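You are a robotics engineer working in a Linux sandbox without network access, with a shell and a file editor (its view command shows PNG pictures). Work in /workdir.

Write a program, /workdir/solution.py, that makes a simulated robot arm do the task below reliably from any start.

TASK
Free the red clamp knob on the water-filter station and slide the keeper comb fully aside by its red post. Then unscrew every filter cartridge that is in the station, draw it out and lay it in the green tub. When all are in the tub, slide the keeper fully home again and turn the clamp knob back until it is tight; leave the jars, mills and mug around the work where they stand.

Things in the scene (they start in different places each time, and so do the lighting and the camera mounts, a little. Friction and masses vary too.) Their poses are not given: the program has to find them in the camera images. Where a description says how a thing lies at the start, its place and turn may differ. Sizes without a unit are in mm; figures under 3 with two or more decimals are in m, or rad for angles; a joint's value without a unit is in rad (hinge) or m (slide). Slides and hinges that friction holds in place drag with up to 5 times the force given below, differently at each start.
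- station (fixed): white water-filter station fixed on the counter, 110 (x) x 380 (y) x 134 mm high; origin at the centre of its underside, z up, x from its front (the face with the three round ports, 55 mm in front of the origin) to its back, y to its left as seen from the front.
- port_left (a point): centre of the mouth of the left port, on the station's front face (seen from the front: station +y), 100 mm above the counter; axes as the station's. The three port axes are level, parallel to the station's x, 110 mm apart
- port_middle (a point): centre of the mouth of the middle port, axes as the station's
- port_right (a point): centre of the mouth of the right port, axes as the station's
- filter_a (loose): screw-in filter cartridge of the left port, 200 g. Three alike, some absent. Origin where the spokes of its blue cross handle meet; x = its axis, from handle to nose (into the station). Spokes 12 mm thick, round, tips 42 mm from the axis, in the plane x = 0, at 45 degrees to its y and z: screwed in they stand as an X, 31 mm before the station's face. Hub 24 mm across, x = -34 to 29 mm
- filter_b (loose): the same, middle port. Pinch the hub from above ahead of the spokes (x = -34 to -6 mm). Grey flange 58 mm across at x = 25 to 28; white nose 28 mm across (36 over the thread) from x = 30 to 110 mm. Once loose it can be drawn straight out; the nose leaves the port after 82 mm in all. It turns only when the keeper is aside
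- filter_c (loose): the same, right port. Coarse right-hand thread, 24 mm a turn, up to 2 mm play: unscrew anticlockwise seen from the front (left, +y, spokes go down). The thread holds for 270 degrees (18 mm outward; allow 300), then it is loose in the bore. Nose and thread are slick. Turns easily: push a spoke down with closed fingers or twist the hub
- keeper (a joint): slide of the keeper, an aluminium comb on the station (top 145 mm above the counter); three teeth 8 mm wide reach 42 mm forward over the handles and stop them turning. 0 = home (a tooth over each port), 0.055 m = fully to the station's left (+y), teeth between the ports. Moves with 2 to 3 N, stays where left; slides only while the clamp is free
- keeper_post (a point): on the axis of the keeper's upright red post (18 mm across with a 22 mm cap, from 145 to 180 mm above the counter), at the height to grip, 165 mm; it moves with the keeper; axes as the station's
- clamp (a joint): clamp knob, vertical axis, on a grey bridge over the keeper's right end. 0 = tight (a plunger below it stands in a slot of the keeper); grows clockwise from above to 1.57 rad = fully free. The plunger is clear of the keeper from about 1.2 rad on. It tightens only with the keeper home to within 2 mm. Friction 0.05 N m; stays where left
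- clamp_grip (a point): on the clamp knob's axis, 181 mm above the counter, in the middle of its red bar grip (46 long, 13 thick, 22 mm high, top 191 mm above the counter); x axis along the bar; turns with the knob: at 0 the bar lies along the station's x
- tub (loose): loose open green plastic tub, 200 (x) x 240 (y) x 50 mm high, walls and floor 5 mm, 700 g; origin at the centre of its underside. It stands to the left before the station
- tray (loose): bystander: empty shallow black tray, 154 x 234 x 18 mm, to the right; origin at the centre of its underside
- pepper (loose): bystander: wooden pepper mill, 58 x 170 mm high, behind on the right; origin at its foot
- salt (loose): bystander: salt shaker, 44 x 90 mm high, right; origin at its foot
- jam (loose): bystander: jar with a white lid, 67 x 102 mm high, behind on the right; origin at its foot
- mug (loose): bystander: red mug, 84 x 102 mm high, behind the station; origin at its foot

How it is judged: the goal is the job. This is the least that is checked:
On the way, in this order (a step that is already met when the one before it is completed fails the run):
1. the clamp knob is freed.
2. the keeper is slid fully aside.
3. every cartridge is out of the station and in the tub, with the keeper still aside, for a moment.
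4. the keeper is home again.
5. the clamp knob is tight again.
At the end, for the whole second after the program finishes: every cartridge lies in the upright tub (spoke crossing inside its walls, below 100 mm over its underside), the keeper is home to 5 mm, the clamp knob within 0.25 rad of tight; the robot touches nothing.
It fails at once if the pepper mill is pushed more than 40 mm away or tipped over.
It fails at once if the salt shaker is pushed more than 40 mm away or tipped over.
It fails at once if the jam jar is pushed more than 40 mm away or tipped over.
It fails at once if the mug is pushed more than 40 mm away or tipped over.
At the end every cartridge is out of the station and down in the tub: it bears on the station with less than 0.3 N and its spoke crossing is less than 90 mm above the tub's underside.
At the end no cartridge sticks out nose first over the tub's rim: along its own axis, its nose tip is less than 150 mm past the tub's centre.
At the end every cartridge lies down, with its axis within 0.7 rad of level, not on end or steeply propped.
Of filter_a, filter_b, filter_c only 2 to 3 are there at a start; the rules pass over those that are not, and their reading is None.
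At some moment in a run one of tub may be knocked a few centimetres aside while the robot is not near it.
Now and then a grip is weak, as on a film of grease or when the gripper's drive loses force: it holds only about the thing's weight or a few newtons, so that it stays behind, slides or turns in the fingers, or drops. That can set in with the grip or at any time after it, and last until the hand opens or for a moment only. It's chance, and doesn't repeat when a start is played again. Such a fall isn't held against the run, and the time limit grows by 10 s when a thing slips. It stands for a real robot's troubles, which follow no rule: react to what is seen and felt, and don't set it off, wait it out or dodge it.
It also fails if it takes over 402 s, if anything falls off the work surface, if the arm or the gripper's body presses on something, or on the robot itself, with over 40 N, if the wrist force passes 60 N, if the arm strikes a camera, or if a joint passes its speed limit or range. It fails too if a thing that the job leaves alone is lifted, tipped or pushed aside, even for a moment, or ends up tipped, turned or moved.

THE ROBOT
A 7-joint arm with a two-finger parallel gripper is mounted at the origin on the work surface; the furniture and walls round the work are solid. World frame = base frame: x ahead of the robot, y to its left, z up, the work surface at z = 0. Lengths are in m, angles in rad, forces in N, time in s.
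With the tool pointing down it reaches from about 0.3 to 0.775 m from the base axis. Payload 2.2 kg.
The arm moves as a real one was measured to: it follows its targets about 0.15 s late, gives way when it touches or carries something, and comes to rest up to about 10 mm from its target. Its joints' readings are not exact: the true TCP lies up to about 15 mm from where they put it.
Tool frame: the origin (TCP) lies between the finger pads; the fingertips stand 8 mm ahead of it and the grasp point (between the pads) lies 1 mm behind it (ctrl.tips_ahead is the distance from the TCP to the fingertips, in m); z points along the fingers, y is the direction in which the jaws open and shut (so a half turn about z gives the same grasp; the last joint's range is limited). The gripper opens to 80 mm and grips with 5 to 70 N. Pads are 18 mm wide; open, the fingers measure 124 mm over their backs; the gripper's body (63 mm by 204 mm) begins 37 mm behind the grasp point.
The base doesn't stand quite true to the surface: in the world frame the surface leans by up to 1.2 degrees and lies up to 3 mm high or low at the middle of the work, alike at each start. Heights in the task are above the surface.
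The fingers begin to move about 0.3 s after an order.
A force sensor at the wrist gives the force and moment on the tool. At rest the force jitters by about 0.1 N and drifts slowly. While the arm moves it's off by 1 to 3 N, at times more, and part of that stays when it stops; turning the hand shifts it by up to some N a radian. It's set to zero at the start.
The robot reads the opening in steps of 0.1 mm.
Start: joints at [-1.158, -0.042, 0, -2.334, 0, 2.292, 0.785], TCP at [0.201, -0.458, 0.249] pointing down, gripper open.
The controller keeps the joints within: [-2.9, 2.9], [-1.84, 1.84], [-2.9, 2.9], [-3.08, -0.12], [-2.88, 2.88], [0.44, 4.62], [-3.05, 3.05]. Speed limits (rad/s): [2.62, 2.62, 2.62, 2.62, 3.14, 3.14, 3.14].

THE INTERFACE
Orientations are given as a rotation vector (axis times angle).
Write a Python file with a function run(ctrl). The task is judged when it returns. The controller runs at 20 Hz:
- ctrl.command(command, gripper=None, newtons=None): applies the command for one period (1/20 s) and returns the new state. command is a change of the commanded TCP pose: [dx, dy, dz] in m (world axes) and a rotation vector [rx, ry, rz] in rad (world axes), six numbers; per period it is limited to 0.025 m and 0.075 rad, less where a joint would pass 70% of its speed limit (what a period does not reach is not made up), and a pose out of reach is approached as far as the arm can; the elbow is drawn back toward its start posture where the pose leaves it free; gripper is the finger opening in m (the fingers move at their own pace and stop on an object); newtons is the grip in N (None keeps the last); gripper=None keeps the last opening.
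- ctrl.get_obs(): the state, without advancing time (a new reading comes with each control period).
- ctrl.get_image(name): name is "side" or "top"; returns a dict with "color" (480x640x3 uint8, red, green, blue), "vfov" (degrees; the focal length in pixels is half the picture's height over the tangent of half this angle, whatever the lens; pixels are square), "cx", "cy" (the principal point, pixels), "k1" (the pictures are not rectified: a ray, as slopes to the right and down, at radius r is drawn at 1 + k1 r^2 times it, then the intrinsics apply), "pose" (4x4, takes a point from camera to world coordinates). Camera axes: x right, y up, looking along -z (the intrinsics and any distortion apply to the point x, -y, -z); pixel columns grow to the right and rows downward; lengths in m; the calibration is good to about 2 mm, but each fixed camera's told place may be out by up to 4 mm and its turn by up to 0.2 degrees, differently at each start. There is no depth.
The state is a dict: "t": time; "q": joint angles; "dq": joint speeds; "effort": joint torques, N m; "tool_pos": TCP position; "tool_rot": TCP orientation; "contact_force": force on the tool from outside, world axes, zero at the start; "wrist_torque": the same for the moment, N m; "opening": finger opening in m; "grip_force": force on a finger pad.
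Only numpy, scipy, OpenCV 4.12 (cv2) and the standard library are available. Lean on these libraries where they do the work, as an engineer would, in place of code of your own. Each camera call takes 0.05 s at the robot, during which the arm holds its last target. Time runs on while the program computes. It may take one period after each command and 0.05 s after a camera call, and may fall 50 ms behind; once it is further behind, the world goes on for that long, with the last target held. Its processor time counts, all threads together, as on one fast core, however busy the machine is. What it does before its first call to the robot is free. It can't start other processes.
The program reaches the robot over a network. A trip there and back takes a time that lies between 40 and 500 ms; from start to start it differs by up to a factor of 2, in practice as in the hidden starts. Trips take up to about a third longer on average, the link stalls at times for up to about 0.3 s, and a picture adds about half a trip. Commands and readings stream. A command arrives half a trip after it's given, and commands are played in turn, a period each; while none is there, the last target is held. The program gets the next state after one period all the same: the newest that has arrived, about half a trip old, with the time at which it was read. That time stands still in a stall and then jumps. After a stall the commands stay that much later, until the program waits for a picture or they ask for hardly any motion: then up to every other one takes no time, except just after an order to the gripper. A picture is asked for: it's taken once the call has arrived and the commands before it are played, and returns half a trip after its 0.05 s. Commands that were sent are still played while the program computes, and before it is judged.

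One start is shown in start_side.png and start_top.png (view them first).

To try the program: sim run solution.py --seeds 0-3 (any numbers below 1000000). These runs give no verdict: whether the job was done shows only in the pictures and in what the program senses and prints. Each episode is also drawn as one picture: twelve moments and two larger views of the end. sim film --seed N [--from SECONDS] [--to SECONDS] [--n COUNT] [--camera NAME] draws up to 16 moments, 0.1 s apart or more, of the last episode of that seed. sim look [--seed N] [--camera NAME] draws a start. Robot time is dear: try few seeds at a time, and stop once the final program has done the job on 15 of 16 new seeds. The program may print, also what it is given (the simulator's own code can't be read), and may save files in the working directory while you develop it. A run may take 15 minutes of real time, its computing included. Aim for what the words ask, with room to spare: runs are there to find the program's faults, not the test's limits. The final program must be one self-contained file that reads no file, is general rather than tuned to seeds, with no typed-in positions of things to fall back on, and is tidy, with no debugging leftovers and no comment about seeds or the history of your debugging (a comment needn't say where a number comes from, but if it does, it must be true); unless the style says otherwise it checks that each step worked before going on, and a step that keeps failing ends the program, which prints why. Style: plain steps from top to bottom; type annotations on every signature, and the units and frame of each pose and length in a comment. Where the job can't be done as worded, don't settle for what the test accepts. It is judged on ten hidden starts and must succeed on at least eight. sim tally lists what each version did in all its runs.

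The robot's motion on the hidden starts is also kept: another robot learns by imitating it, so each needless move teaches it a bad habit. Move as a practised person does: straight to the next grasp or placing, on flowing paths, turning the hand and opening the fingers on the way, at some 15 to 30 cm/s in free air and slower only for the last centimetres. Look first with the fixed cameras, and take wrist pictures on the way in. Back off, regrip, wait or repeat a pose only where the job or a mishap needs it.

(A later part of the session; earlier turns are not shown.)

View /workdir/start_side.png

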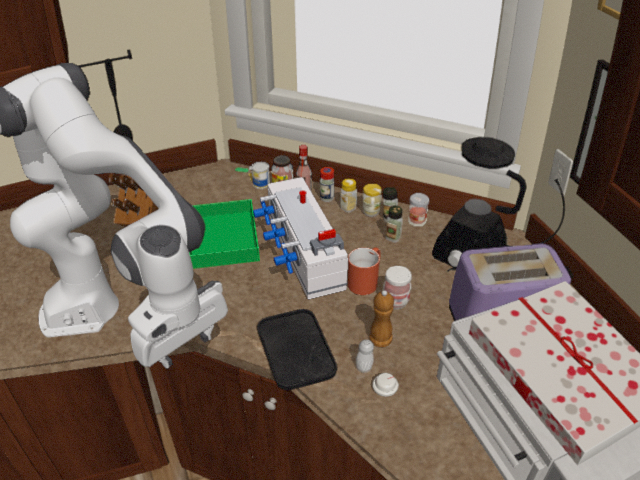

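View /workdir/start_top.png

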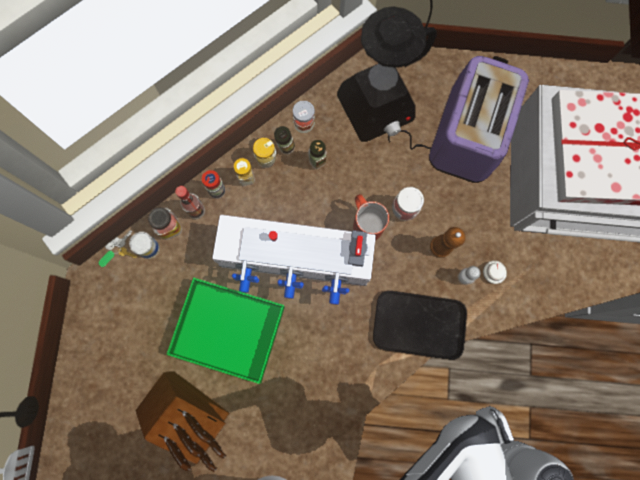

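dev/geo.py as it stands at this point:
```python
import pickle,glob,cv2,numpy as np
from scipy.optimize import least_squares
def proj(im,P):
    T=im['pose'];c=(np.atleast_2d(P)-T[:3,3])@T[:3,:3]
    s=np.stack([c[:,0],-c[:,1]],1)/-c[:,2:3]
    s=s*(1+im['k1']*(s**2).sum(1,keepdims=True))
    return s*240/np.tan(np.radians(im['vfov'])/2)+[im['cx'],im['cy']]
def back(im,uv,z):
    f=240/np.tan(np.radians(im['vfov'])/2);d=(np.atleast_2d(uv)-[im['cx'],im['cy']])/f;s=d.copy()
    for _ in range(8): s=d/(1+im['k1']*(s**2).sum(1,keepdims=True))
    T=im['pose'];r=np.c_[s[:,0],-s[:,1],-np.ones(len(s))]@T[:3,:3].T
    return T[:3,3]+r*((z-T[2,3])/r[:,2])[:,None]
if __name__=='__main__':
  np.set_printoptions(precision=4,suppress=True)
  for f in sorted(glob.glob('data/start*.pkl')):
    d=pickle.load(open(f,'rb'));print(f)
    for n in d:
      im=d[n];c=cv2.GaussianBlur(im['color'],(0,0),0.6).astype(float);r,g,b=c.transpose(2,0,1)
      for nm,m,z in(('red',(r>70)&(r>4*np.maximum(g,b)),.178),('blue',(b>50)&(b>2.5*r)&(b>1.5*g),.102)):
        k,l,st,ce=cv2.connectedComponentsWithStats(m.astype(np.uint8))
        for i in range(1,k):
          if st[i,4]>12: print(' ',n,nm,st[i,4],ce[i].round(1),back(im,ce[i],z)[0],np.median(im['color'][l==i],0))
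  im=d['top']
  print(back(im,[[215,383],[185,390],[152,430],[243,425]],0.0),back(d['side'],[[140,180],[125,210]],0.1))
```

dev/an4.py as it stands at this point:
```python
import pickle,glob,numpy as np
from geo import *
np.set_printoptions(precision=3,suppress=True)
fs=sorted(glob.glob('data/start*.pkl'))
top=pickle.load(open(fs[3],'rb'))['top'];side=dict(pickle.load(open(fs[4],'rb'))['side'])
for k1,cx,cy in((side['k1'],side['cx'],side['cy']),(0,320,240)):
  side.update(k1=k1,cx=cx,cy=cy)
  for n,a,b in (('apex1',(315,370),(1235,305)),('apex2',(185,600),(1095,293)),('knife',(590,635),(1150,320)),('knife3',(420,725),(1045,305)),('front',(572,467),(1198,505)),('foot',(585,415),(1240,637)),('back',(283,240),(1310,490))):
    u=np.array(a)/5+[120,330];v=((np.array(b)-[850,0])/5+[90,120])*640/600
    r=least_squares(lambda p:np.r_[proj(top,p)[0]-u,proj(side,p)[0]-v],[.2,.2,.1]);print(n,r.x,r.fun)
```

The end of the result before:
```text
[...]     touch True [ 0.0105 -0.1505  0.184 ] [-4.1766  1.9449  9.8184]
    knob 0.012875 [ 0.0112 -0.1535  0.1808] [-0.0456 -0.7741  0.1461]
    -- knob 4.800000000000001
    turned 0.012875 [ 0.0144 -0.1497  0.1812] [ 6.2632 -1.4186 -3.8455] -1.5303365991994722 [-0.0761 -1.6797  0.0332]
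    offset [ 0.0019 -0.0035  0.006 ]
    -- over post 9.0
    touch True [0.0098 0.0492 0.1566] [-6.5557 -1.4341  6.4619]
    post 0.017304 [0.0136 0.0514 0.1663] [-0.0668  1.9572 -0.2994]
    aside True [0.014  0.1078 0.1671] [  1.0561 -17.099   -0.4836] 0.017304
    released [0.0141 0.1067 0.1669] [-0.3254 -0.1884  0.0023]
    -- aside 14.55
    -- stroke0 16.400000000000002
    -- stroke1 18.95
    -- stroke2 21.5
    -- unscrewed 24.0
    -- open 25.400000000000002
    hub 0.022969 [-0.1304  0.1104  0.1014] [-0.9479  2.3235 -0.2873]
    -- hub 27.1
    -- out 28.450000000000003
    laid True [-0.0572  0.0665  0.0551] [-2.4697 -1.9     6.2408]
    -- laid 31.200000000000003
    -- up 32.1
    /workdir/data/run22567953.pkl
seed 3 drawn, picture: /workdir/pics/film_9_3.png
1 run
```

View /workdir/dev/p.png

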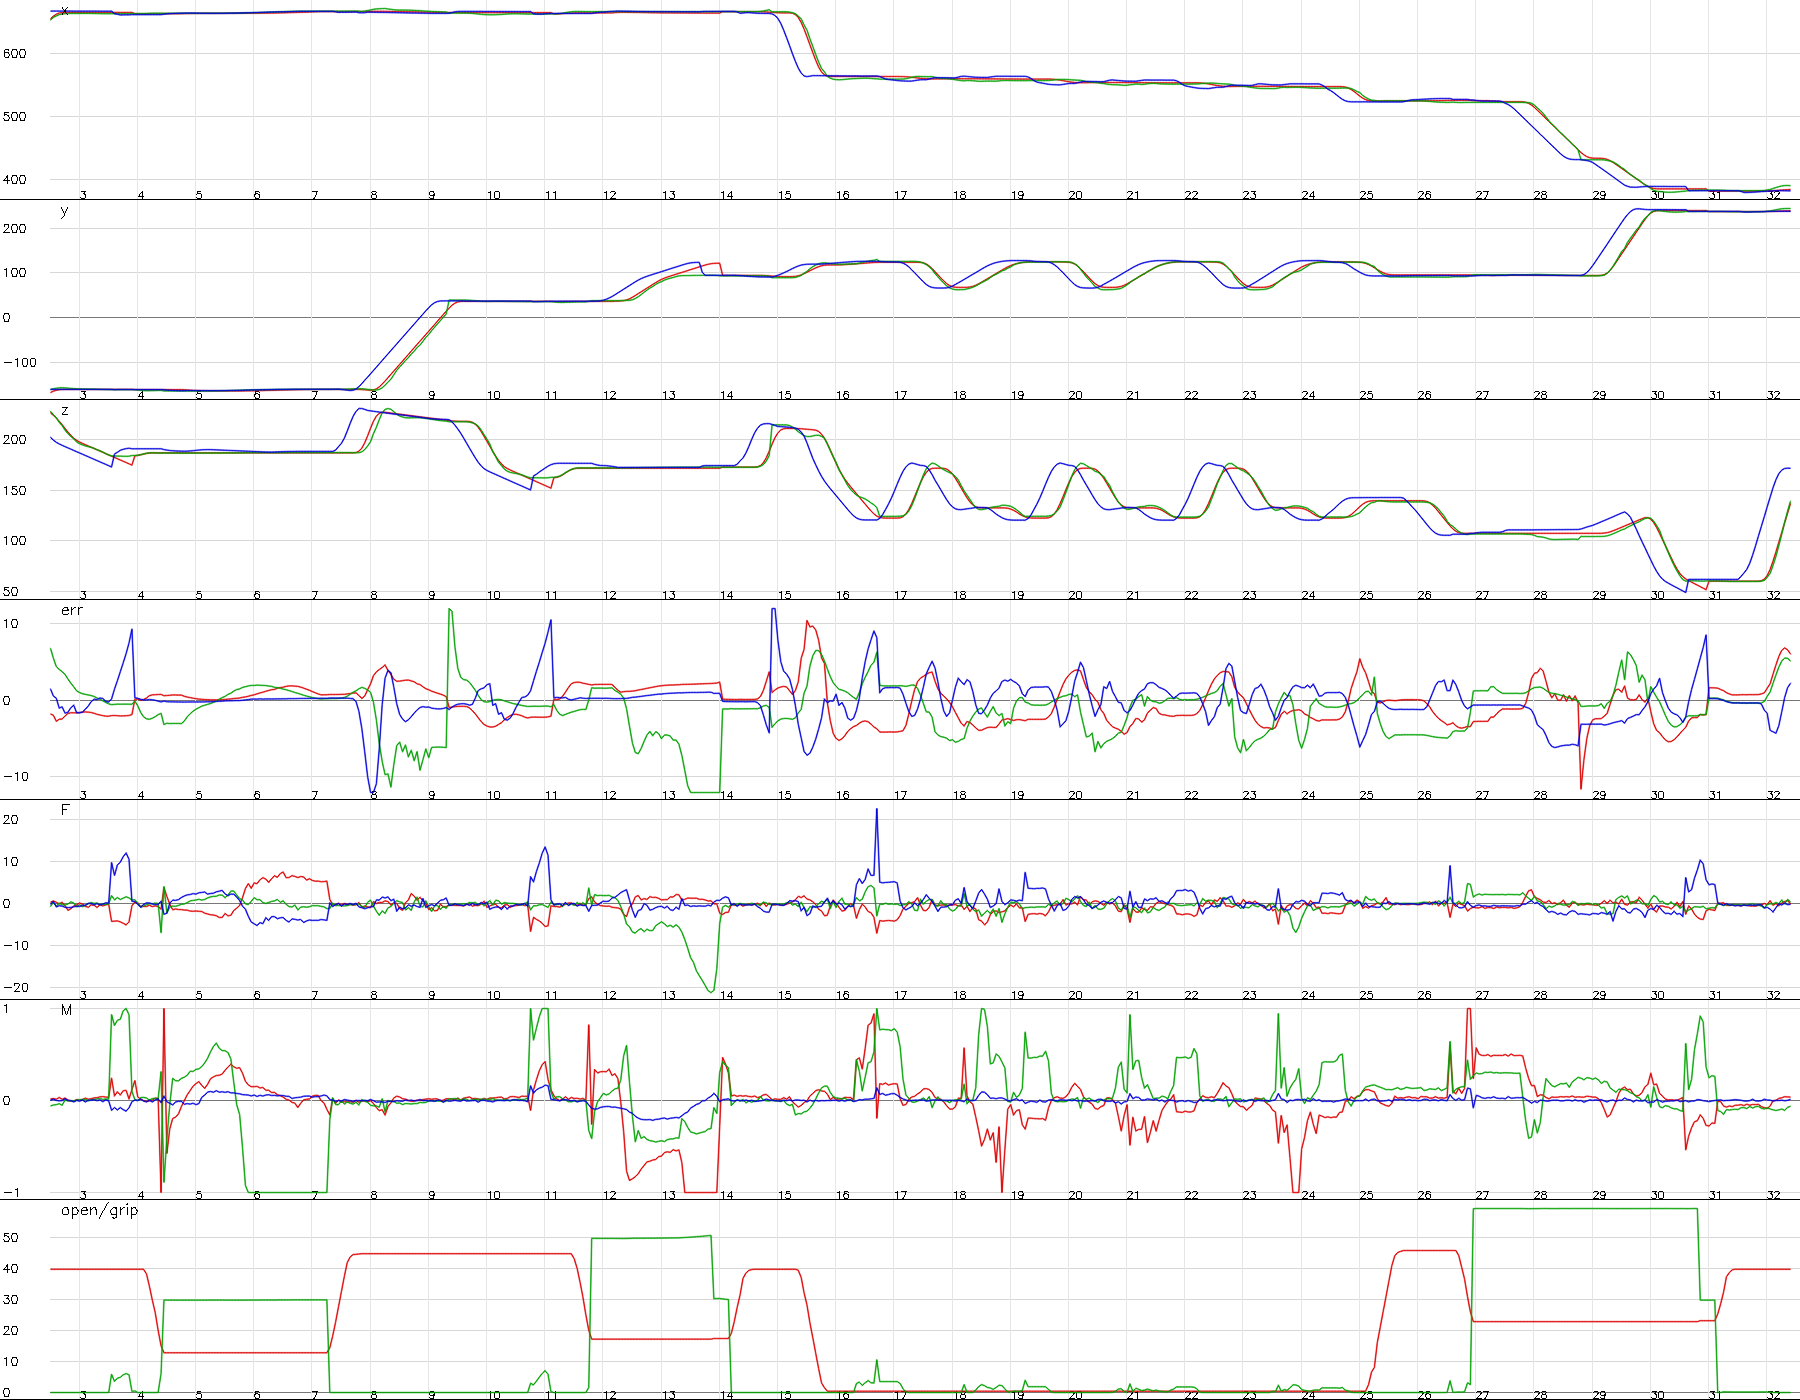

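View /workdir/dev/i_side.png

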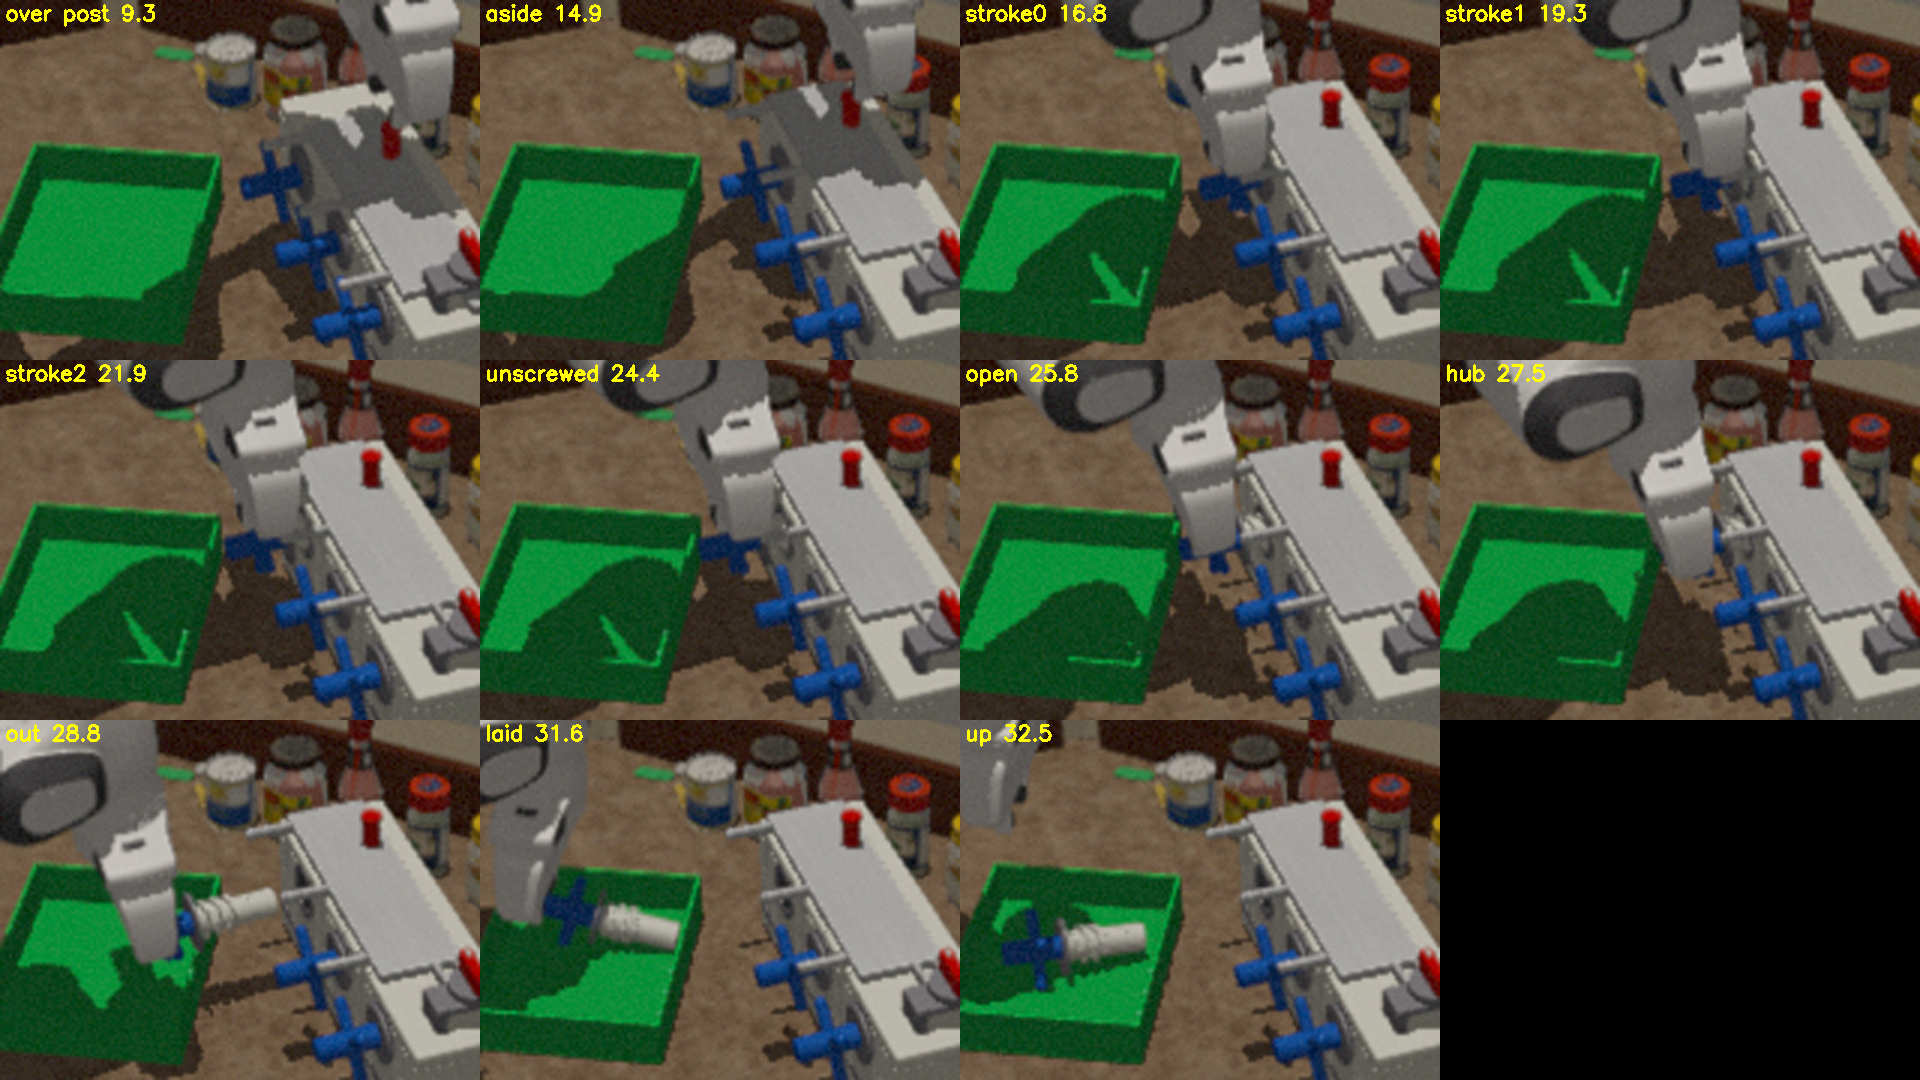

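```bash
cd /workdir; cat > dev/an5.py <<'E'
import pickle,numpy as np,cv2
np.set_printoptions(precision=1,suppress=True,linewidth=150)
L,I=pickle.load(open('data/run22567953.pkl','rb'))
c=np.array([.6523+.0019-.086-.001,-.0091-.0035+.11-.0007,.114])
for i in list(range(322,344))+list(range(358,396))+list(range(524,542)):
    l=L[i];print(round(i*.05,2),round(l['t'],2),(L[i-7]['goal'][:3]-c)*1e3,(l['tool_pos']-c)*1e3,l['contact_force'],l['wrist_torque']*10,round(l['grip_force'],1))
a=cv2.resize(I[0]['color'][340:480,130:290,::-1],None,fx=5,fy=5,interpolation=cv2.INTER_CUBIC)
b=cv2.resize(I[2]['color'][110:250,60:220,::-1],None,fx=5,fy=5,interpolation=cv2.INTER_CUBIC)
cv2.imwrite('dev/p.png',np.hstack([a,cv2.convertScaleAbs(b,alpha=1.6)]))
E
python3 dev/an5.py
```

View /workdir/dev/p.png

```text
16.1 17.85 [-3.1 22.3 51.7] [-8.1 23.6 51.4] [-1.7  1.4 -0.2] [0.2 0.2 0. ] 0.0
16.15 17.9 [-3.1 22.6 47.1] [-7.7 23.8 46.1] [-1.6 -0.1 -1.3] [ 0.3  0.2 -0.1] 0.0
16.2 17.96 [-3.1 23.  43.2] [-7.2 24.  40.9] [-0.6 -0.1 -0.6] [0.3 0.  0. ] 0.0
16.25 18.01 [-3.1 23.5 39.7] [-6.8 24.2 37.2] [ 0.  -0.7 -0.6] [0.3 0.  0.1] 0.0
16.3 18.06 [-3.1 24.  36.3] [-6.6 24.4 34. ] [-0.4 -0.1 -0.5] [ 0.1 -0.1 -0.1] 0.0
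16.35 18.1 [-3.1 24.5 32.9] [-6.4 24.7 31.6] [-3.4  1.5  4.5] [ 4.4  4.4 -0. ] 2.9
16.4 18.16 [-3.2 25.  29.5] [-6.1 26.1 29.8] [-1.4  0.7  6. ] [4.6 3.2 0.1] 3.3
16.45 18.21 [-3.2 25.5 26. ] [-5.9 27.7 29. ] [-0.1  1.1  4.8] [3.4 1.  0.1] 2.3
16.5 18.26 [-3.2 26.  22.6] [-5.8 29.  27.7] [-0.8  2.8  5.8] [5.7 2.5 0.1] 3.1
16.55 18.31 [-3.2 26.5 19.2] [-5.9 30.3 25.9] [-1.8  4.1  8.3] [8.2 4.1 0.1] 3.8
16.6 18.36 [-3.2 27.  15.9] [-6.3 31.6 23.8] [-2.1  4.3  6.8] [8.4 4.2 0.2] 3.1
16.65 18.39 [-3.2 27.4 13. ] [-6.6 32.4 22.1] [-3.2  3.8  6.8] [9.4 5.3 0.2] 3.1
16.7 18.46 [-3.2 27.7 10.9] [-6.9 34.  19.1] [-7.  -2.9 22.7] [-1.9 12.4  1.4] 10.6
16.75 19.18 [-3.2 27.9  9.6] [-7.3 29.9 10.6] [-4.  -0.1  5.1] [1.8 7.7 0.7] 3.5
16.8 19.23 [-3.2 28.   9.1] [-7.3 29.9 10.6] [-4.1 -0.1  5. ] [1.8 7.7 0.8] 3.5
16.85 19.27 [-3.2 28.   9. ] [-7.3 29.9 10.6] [-4.   0.1  5.1] [1.9 7.7 0.6] 3.5
16.9 19.32 [-3.2 28.   9. ] [-7.3 29.9 10.6] [-4.  -0.1  5.1] [1.7 7.7 0.6] 3.5
16.95 19.38 [-3.2 28.   9. ] [-7.3 29.9 10.6] [-4.  -0.   5.2] [1.8 7.6 0.7] 3.5
17.0 19.43 [-3.2 28.   9. ] [-7.3 29.9 10.6] [-4.1 -0.1  5.2] [1.8 7.8 0.7] 3.5
17.05 19.48 [-3.2 28.   9. ] [-7.3 29.9 10.6] [-3.8 -0.1  5. ] [1.8 7.4 0.6] 3.5
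17.1 19.52 [-3.2 28.   9.2] [-7.2 29.9 10.8] [-2.8 -0.4  0.7] [0.2 5.8 0.3] 2.9
17.15 19.57 [-3.3 28.  10.3] [-7.2 29.9 11.2] [-1.2 -0.2 -1. ] [-0.5  2.3  0.2] 1.2
17.9 20.32 [ -6.8 -19.6  57. ] [ -6.5 -24.6  54.9] [-0.4 -0.1 -0.7] [-0.6 -0.1  0. ] 0.0
17.95 20.38 [ -6.7 -24.   55.2] [ -7.  -29.2  53.6] [-0.3 -1.2 -0.2] [-0.9 -0.2  0. ] 0.0
18.0 20.42 [ -6.7 -26.6  52.1] [ -7.6 -31.8  52.2] [-0.3 -1.7 -0.2] [-0.9 -0.   0. ] 0.0
18.05 20.47 [ -6.7 -27.8  48. ] [ -8.3 -33.2  49.8] [-0.2 -1.4  0.9] [-0.7  0.1 -0.1] 0.0
18.1 20.52 [ -6.7 -28.   43.3] [ -9.  -33.4  46.3] [-0.5 -0.5  1.2] [0.3 0.  0. ] 0.0
18.15 20.57 [ -6.7 -28.   38.5] [ -9.7 -33.1  40.9] [-0.3 -0.6  0.1] [ 0.2  0.2 -0. ] 0.0
18.2 20.62 [ -6.7 -28.   33.6] [-10.  -33.   35.7] [-1.3  2.5  3.9] [ 5.7  1.8 -0.1] 2.6
18.25 20.68 [ -6.7 -27.9  28.9] [ -9.5 -31.5  31.6] [-0.6 -0.6  0.6] [ 0.5 -0.4  0.1] 0.0
18.3 20.73 [ -6.7 -27.3  24.8] [ -9.6 -30.   27.2] [-1.8 -0.1 -0.5] [-0.2  0.  -0. ] 0.0
18.35 20.77 [ -6.7 -25.8  21.7] [ -9.9 -27.9  22.9] [-0.9 -1.3 -1.1] [-0.4  0.  -0. ] 0.0
18.4 20.82 [ -6.7 -23.4  19.9] [-10.3 -24.9  19.4] [-1.2 -1.8  0.7] [-1.8  1.4  0.1] 0.8
18.45 20.88 [ -6.8 -20.2  19.1] [-10.7 -21.3  17.5] [-3.8 -1.5  2.6] [-3.3  7.2  0.6] 1.9
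18.5 20.93 [ -6.8 -16.5  19. ] [-10.7 -17.5  17.2] [-4.1 -2.9  3.4] [-4.9 10.4  0.9] 2.5
18.55 20.97 [ -6.8 -12.6  19. ] [-10.5 -14.3  17.7] [-5.  -2.2  2.3] [-4.2  9.9  0.9] 2.2
18.6 21.01 [-6.9 -8.8 19. ] [-10.4 -11.   18.4] [-4.3 -1.6  1.1] [-3.1  8.   0.6] 1.6
18.65 21.07 [-6.9 -5.  19. ] [-10.4  -6.4  19.3] [-2.6 -2.3 -0.9] [-4.3  4.   0.2] 1.4
18.7 21.12 [-6.9 -1.1 19. ] [-10.4  -1.9  19.9] [-1.8 -1.3 -0.5] [-3.5  4.1  0.3] 1.0
18.75 21.17 [-7.   2.7 19. ] [-10.5   1.1  20.2] [-1.7 -2.9  0. ] [-6.7  5.1  0.2] 1.6
18.8 21.22 [-7.   6.6 19. ] [-10.1   4.6  20.6] [-2.1 -1.1  3.5] [-2.9  4.8  0.3] 2.3
18.85 21.27 [-7.  10.4 19. ] [-9.6  8.7 21.4] [-1.9 -4.4  0.6] [-10.6   4.2   0.3] 2.3
18.9 21.32 [-7.1 14.2 18.9] [-9.5 10.9 21.5] [-1.7 -2.4 -0.2] [-5.3  3.5  0.2] 1.2
18.95 21.38 [-7.1 17.6 18.6] [-9.5 14.9 21.1] [-0.9 -0.8  0.3] [-1.  -0.1 -0. ] 0.2
19.0 21.41 [-7.1 20.6 17.8] [-9.6 17.5 20.6] [-0.3  0.4  0.9] [-0.5 -0.2 -0. ] 0.1
19.05 21.47 [-7.1 22.9 16.6] [-9.7 21.9 19. ] [-0.7  0.3  0.8] [-1.6  0.9  0.1] 0.4
19.1 21.52 [-7.2 24.7 14.9] [-9.7 24.6 17.2] [-0.   0.5  0.6] [-1.1  0.3  0.2] 0.4
19.15 21.57 [-7.2 26.1 13. ] [-9.7 26.5 14.9] [-1.  -0.   0.9] [-1.   0.6 -0. ] 0.3
19.2 21.62 [-7.2 27.3 11.4] [-9.7 27.7 12.2] [-0.9 -1.2  0.7] [-2.6  1.3  0.1] 0.6
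19.25 21.68 [-7.2 28.2 10.1] [-9.8 27.9 10.6] [-4.2 -0.9  7.5] [-3.1  7.4 -0.3] 4.0
19.3 22.42 [-7.2 28.7  9.4] [-9.6 28.4 10.7] [-2.5 -0.9  3.7] [-1.9  4.6 -0.2] 1.9
19.35 22.47 [-7.2 28.9  9. ] [-9.6 28.4 10.7] [-2.4 -0.8  3.7] [-1.9  4.6 -0.1] 1.9
19.4 22.52 [-7.2 29.   9. ] [-9.7 28.4 10.7] [-2.3 -0.8  3.6] [-2.   4.7 -0.1] 1.9
19.45 22.57 [-7.2 29.   9. ] [-9.6 28.4 10.7] [-2.4 -0.7  3.7] [-2.   4.7 -0.2] 1.9
19.5 22.62 [-7.2 29.   9. ] [-9.6 28.3 10.7] [-2.3 -0.7  3.7] [-2.   4.8  0. ] 1.9
19.55 22.67 [-7.2 29.   9. ] [-9.6 28.4 10.7] [-2.4 -0.7  3.8] [-2.   4.8 -0.1] 1.9
19.6 22.7 [-7.2 29.   9. ] [-9.6 28.4 10.7] [-2.8 -0.8  3.5] [-2.2  5.4 -0.2] 1.8
19.65 22.77 [-7.2 29.   9.2] [-9.4 28.5 11. ] [-1.9 -0.1  1.2] [-0.8  4.3  0. ] 1.0
19.7 22.82 [-7.4 28.9 10.3] [-9.1 28.7 11.5] [-0.5 -0.4 -0.3] [-0.   0.8  0.1] 0.1
19.75 22.87 [-7.7 28.9 13. ] [-8.5 28.9 13.1] [-0.4  0.3 -1.7] [ 0.3 -0.  -0. ] 0.0
26.2 31.33 [-41.9  -0.3  23.9] [-42.7  -5.   24. ] [ 0.4  0.  -0.1] [ 0.3  1.3 -0. ] 0.0
26.25 31.39 [-41.8  -0.3  21.7] [-43.2  -5.   22.7] [-0.2  0.3  0.3] [0.3 1.2 0. ] 0.0
26.3 31.44 [-41.7  -0.3  18.7] [-43.6  -5.1  20.7] [ 0.6 -0.1  0.4] [0.4 1.2 0.1] 0.0
26.35 31.49 [-41.6  -0.3  15.3] [-43.9  -5.2  17.8] [-0.5  0.7  0.1] [ 0.3  1.4 -0. ] 0.0
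26.4 31.54 [-41.5  -0.3  11.7] [-44.1  -5.2  14.2] [0.1 0.3 0.1] [0.3 1.1 0.1] 0.0
26.45 31.58 [-41.4  -0.3   8.2] [-44.3  -5.2  10.8] [ 0.2 -0.5  0.8] [0.2 1.2 0. ] 0.0
26.5 31.64 [-41.3  -0.3   4.6] [-44.4  -5.2   5.9] [0.2 0.3 0.3] [ 0.3  1.4 -0. ] 0.0
26.55 31.69 [-41.2  -0.3   1.2] [-44.3  -5.    2.5] [-3.2  1.6  9.1] [6.  6.4 0.6] 3.8
26.6 31.73 [-41.1  -0.3  -1.8] [-44.   -4.4   0.9] [-0.1  0.1  0.2] [1.  0.8 0.2] 0.0
26.65 31.79 [-41.   -0.3  -4. ] [-44.3  -4.3  -2. ] [-0.6  0.1 -0.2] [0.7 1.2 0. ] 0.1
26.7 31.84 [-41.   -0.3  -5.3] [-44.5  -4.3  -4.2] [ 0.2  0.6 -0.9] [1.3 1.4 0.2] 0.1
26.75 31.89 [-40.9  -0.3  -5.9] [-44.6  -4.3  -5.9] [-0.2  0.  -1. ] [0.8 1.5 0. ] 0.1
26.8 31.93 [-40.9  -0.3  -6. ] [-44.5  -4.3  -6.8] [-0.4  0.4 -0.7] [1.3 1.5 0.1] 0.2
26.85 31.99 [-40.9  -0.3  -6. ] [-44.3  -3.9  -7.1] [-1.7  4.8  0.5] [12.4  4.4  1.3] 3.1
26.9 32.04 [-40.9  -0.3  -6. ] [-44.4  -1.9  -6.9] [-1.1  4.6 -0.4] [11.5  2.3  1.3] 2.6
26.95 32.09 [-41.6  -1.2  -6. ] [-44.3  -0.   -6.6] [-0.8  1.6 -0.8] [ 2.4  2.7 -0.8] 59.6
27.0 32.13 [-41.6  -1.2  -6. ] [-44.3   0.   -6.6] [-0.9  2.1 -0.4] [5.7 3.  0.6] 59.7
27.05 32.19 [-41.6  -1.2  -6. ] [-44.3   0.   -6.6] [-0.9  2.3 -0.3] [5.  2.9 0.5] 59.7
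```

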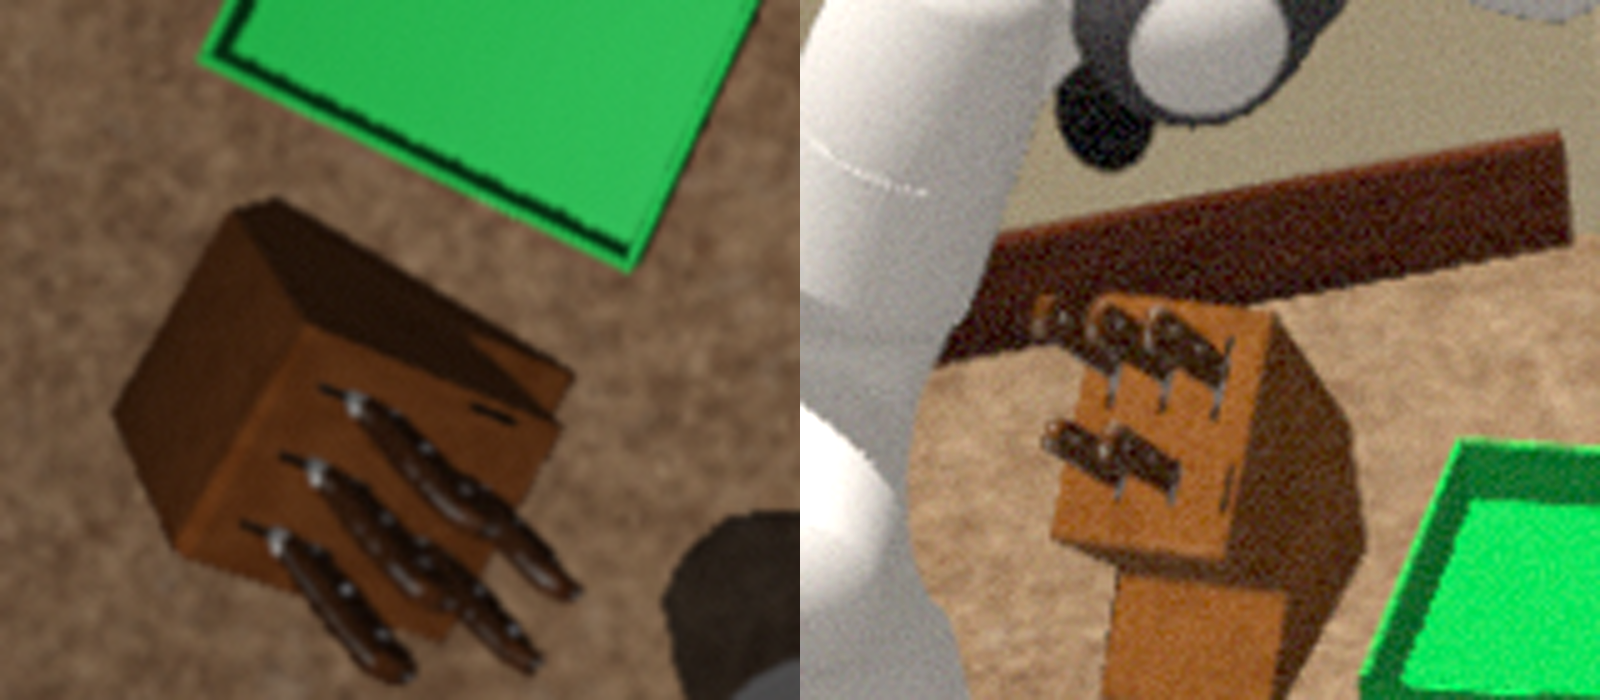

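```bash
cd /workdir; cat > dev/an4.py <<'E'
import pickle,glob,numpy as np,cv2
from geo import *
np.set_printoptions(precision=3,suppress=True)
L,I=pickle.load(open('data/run22567953.pkl','rb'));top,side=I[0],I[2]
for n,a,b in (('apex1',(305,322),(1275,315)),('apex2',(178,550),(1100,295)),('knife',(575,592),(1160,320)),('knife3',(405,678),(1045,305)),('front',(560,428),(1225,558)),('knee',(235,210),(1350,430)),('back',(277,198),(1365,545))):
    u=np.array(a)/5+[130,340];v=(np.array(b)-[800,0])/5+[60,110]
    r=least_squares(lambda p:np.r_[proj(top,p)[0]-u,proj(side,p)[0]-v],[.2,.2,.1]);print(n,r.x,r.fun)
print([ (i['tag'],i['obs']['tool_pos'],i['obs']['q']) for i in I[-4:-3]])
o=[cv2.convertScaleAbs(cv2.resize(i['color'][40:300,40:300,::-1],None,fx=3,fy=3,interpolation=cv2.INTER_CUBIC),alpha=1.3) for i in (I[-3],I[-5])]
cv2.imwrite('dev/p.png',np.hstack(o))
E
python3 dev/an4.py
```

View /workdir/dev/p.png

```text
apex1 [0.257 0.208 0.226] [ 0.15  -0.958 -1.339 -0.008]
apex2 [0.165 0.258 0.23 ] [ 0.094 -0.651 -0.955 -0.058]
knife [0.174 0.077 0.324] [ 0.78  -5.442 -7.716 -0.397]
knife3 [0.13  0.148 0.299] [ 0.23  -1.668 -2.447 -0.195]
front [0.201 0.11  0.138] [ 0.178 -1.177 -1.525 -0.017]
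knee [0.296 0.273 0.093] [ 0.165 -1.02  -1.362  0.028]
back [0.295 0.275 0.004] [ 0.136 -0.836 -1.076  0.03 ]
[('laid', array([0.382, 0.237, 0.061]), array([ 0.447,  0.293,  0.096, -2.516,  0.108,  2.754,  1.674]))]
```

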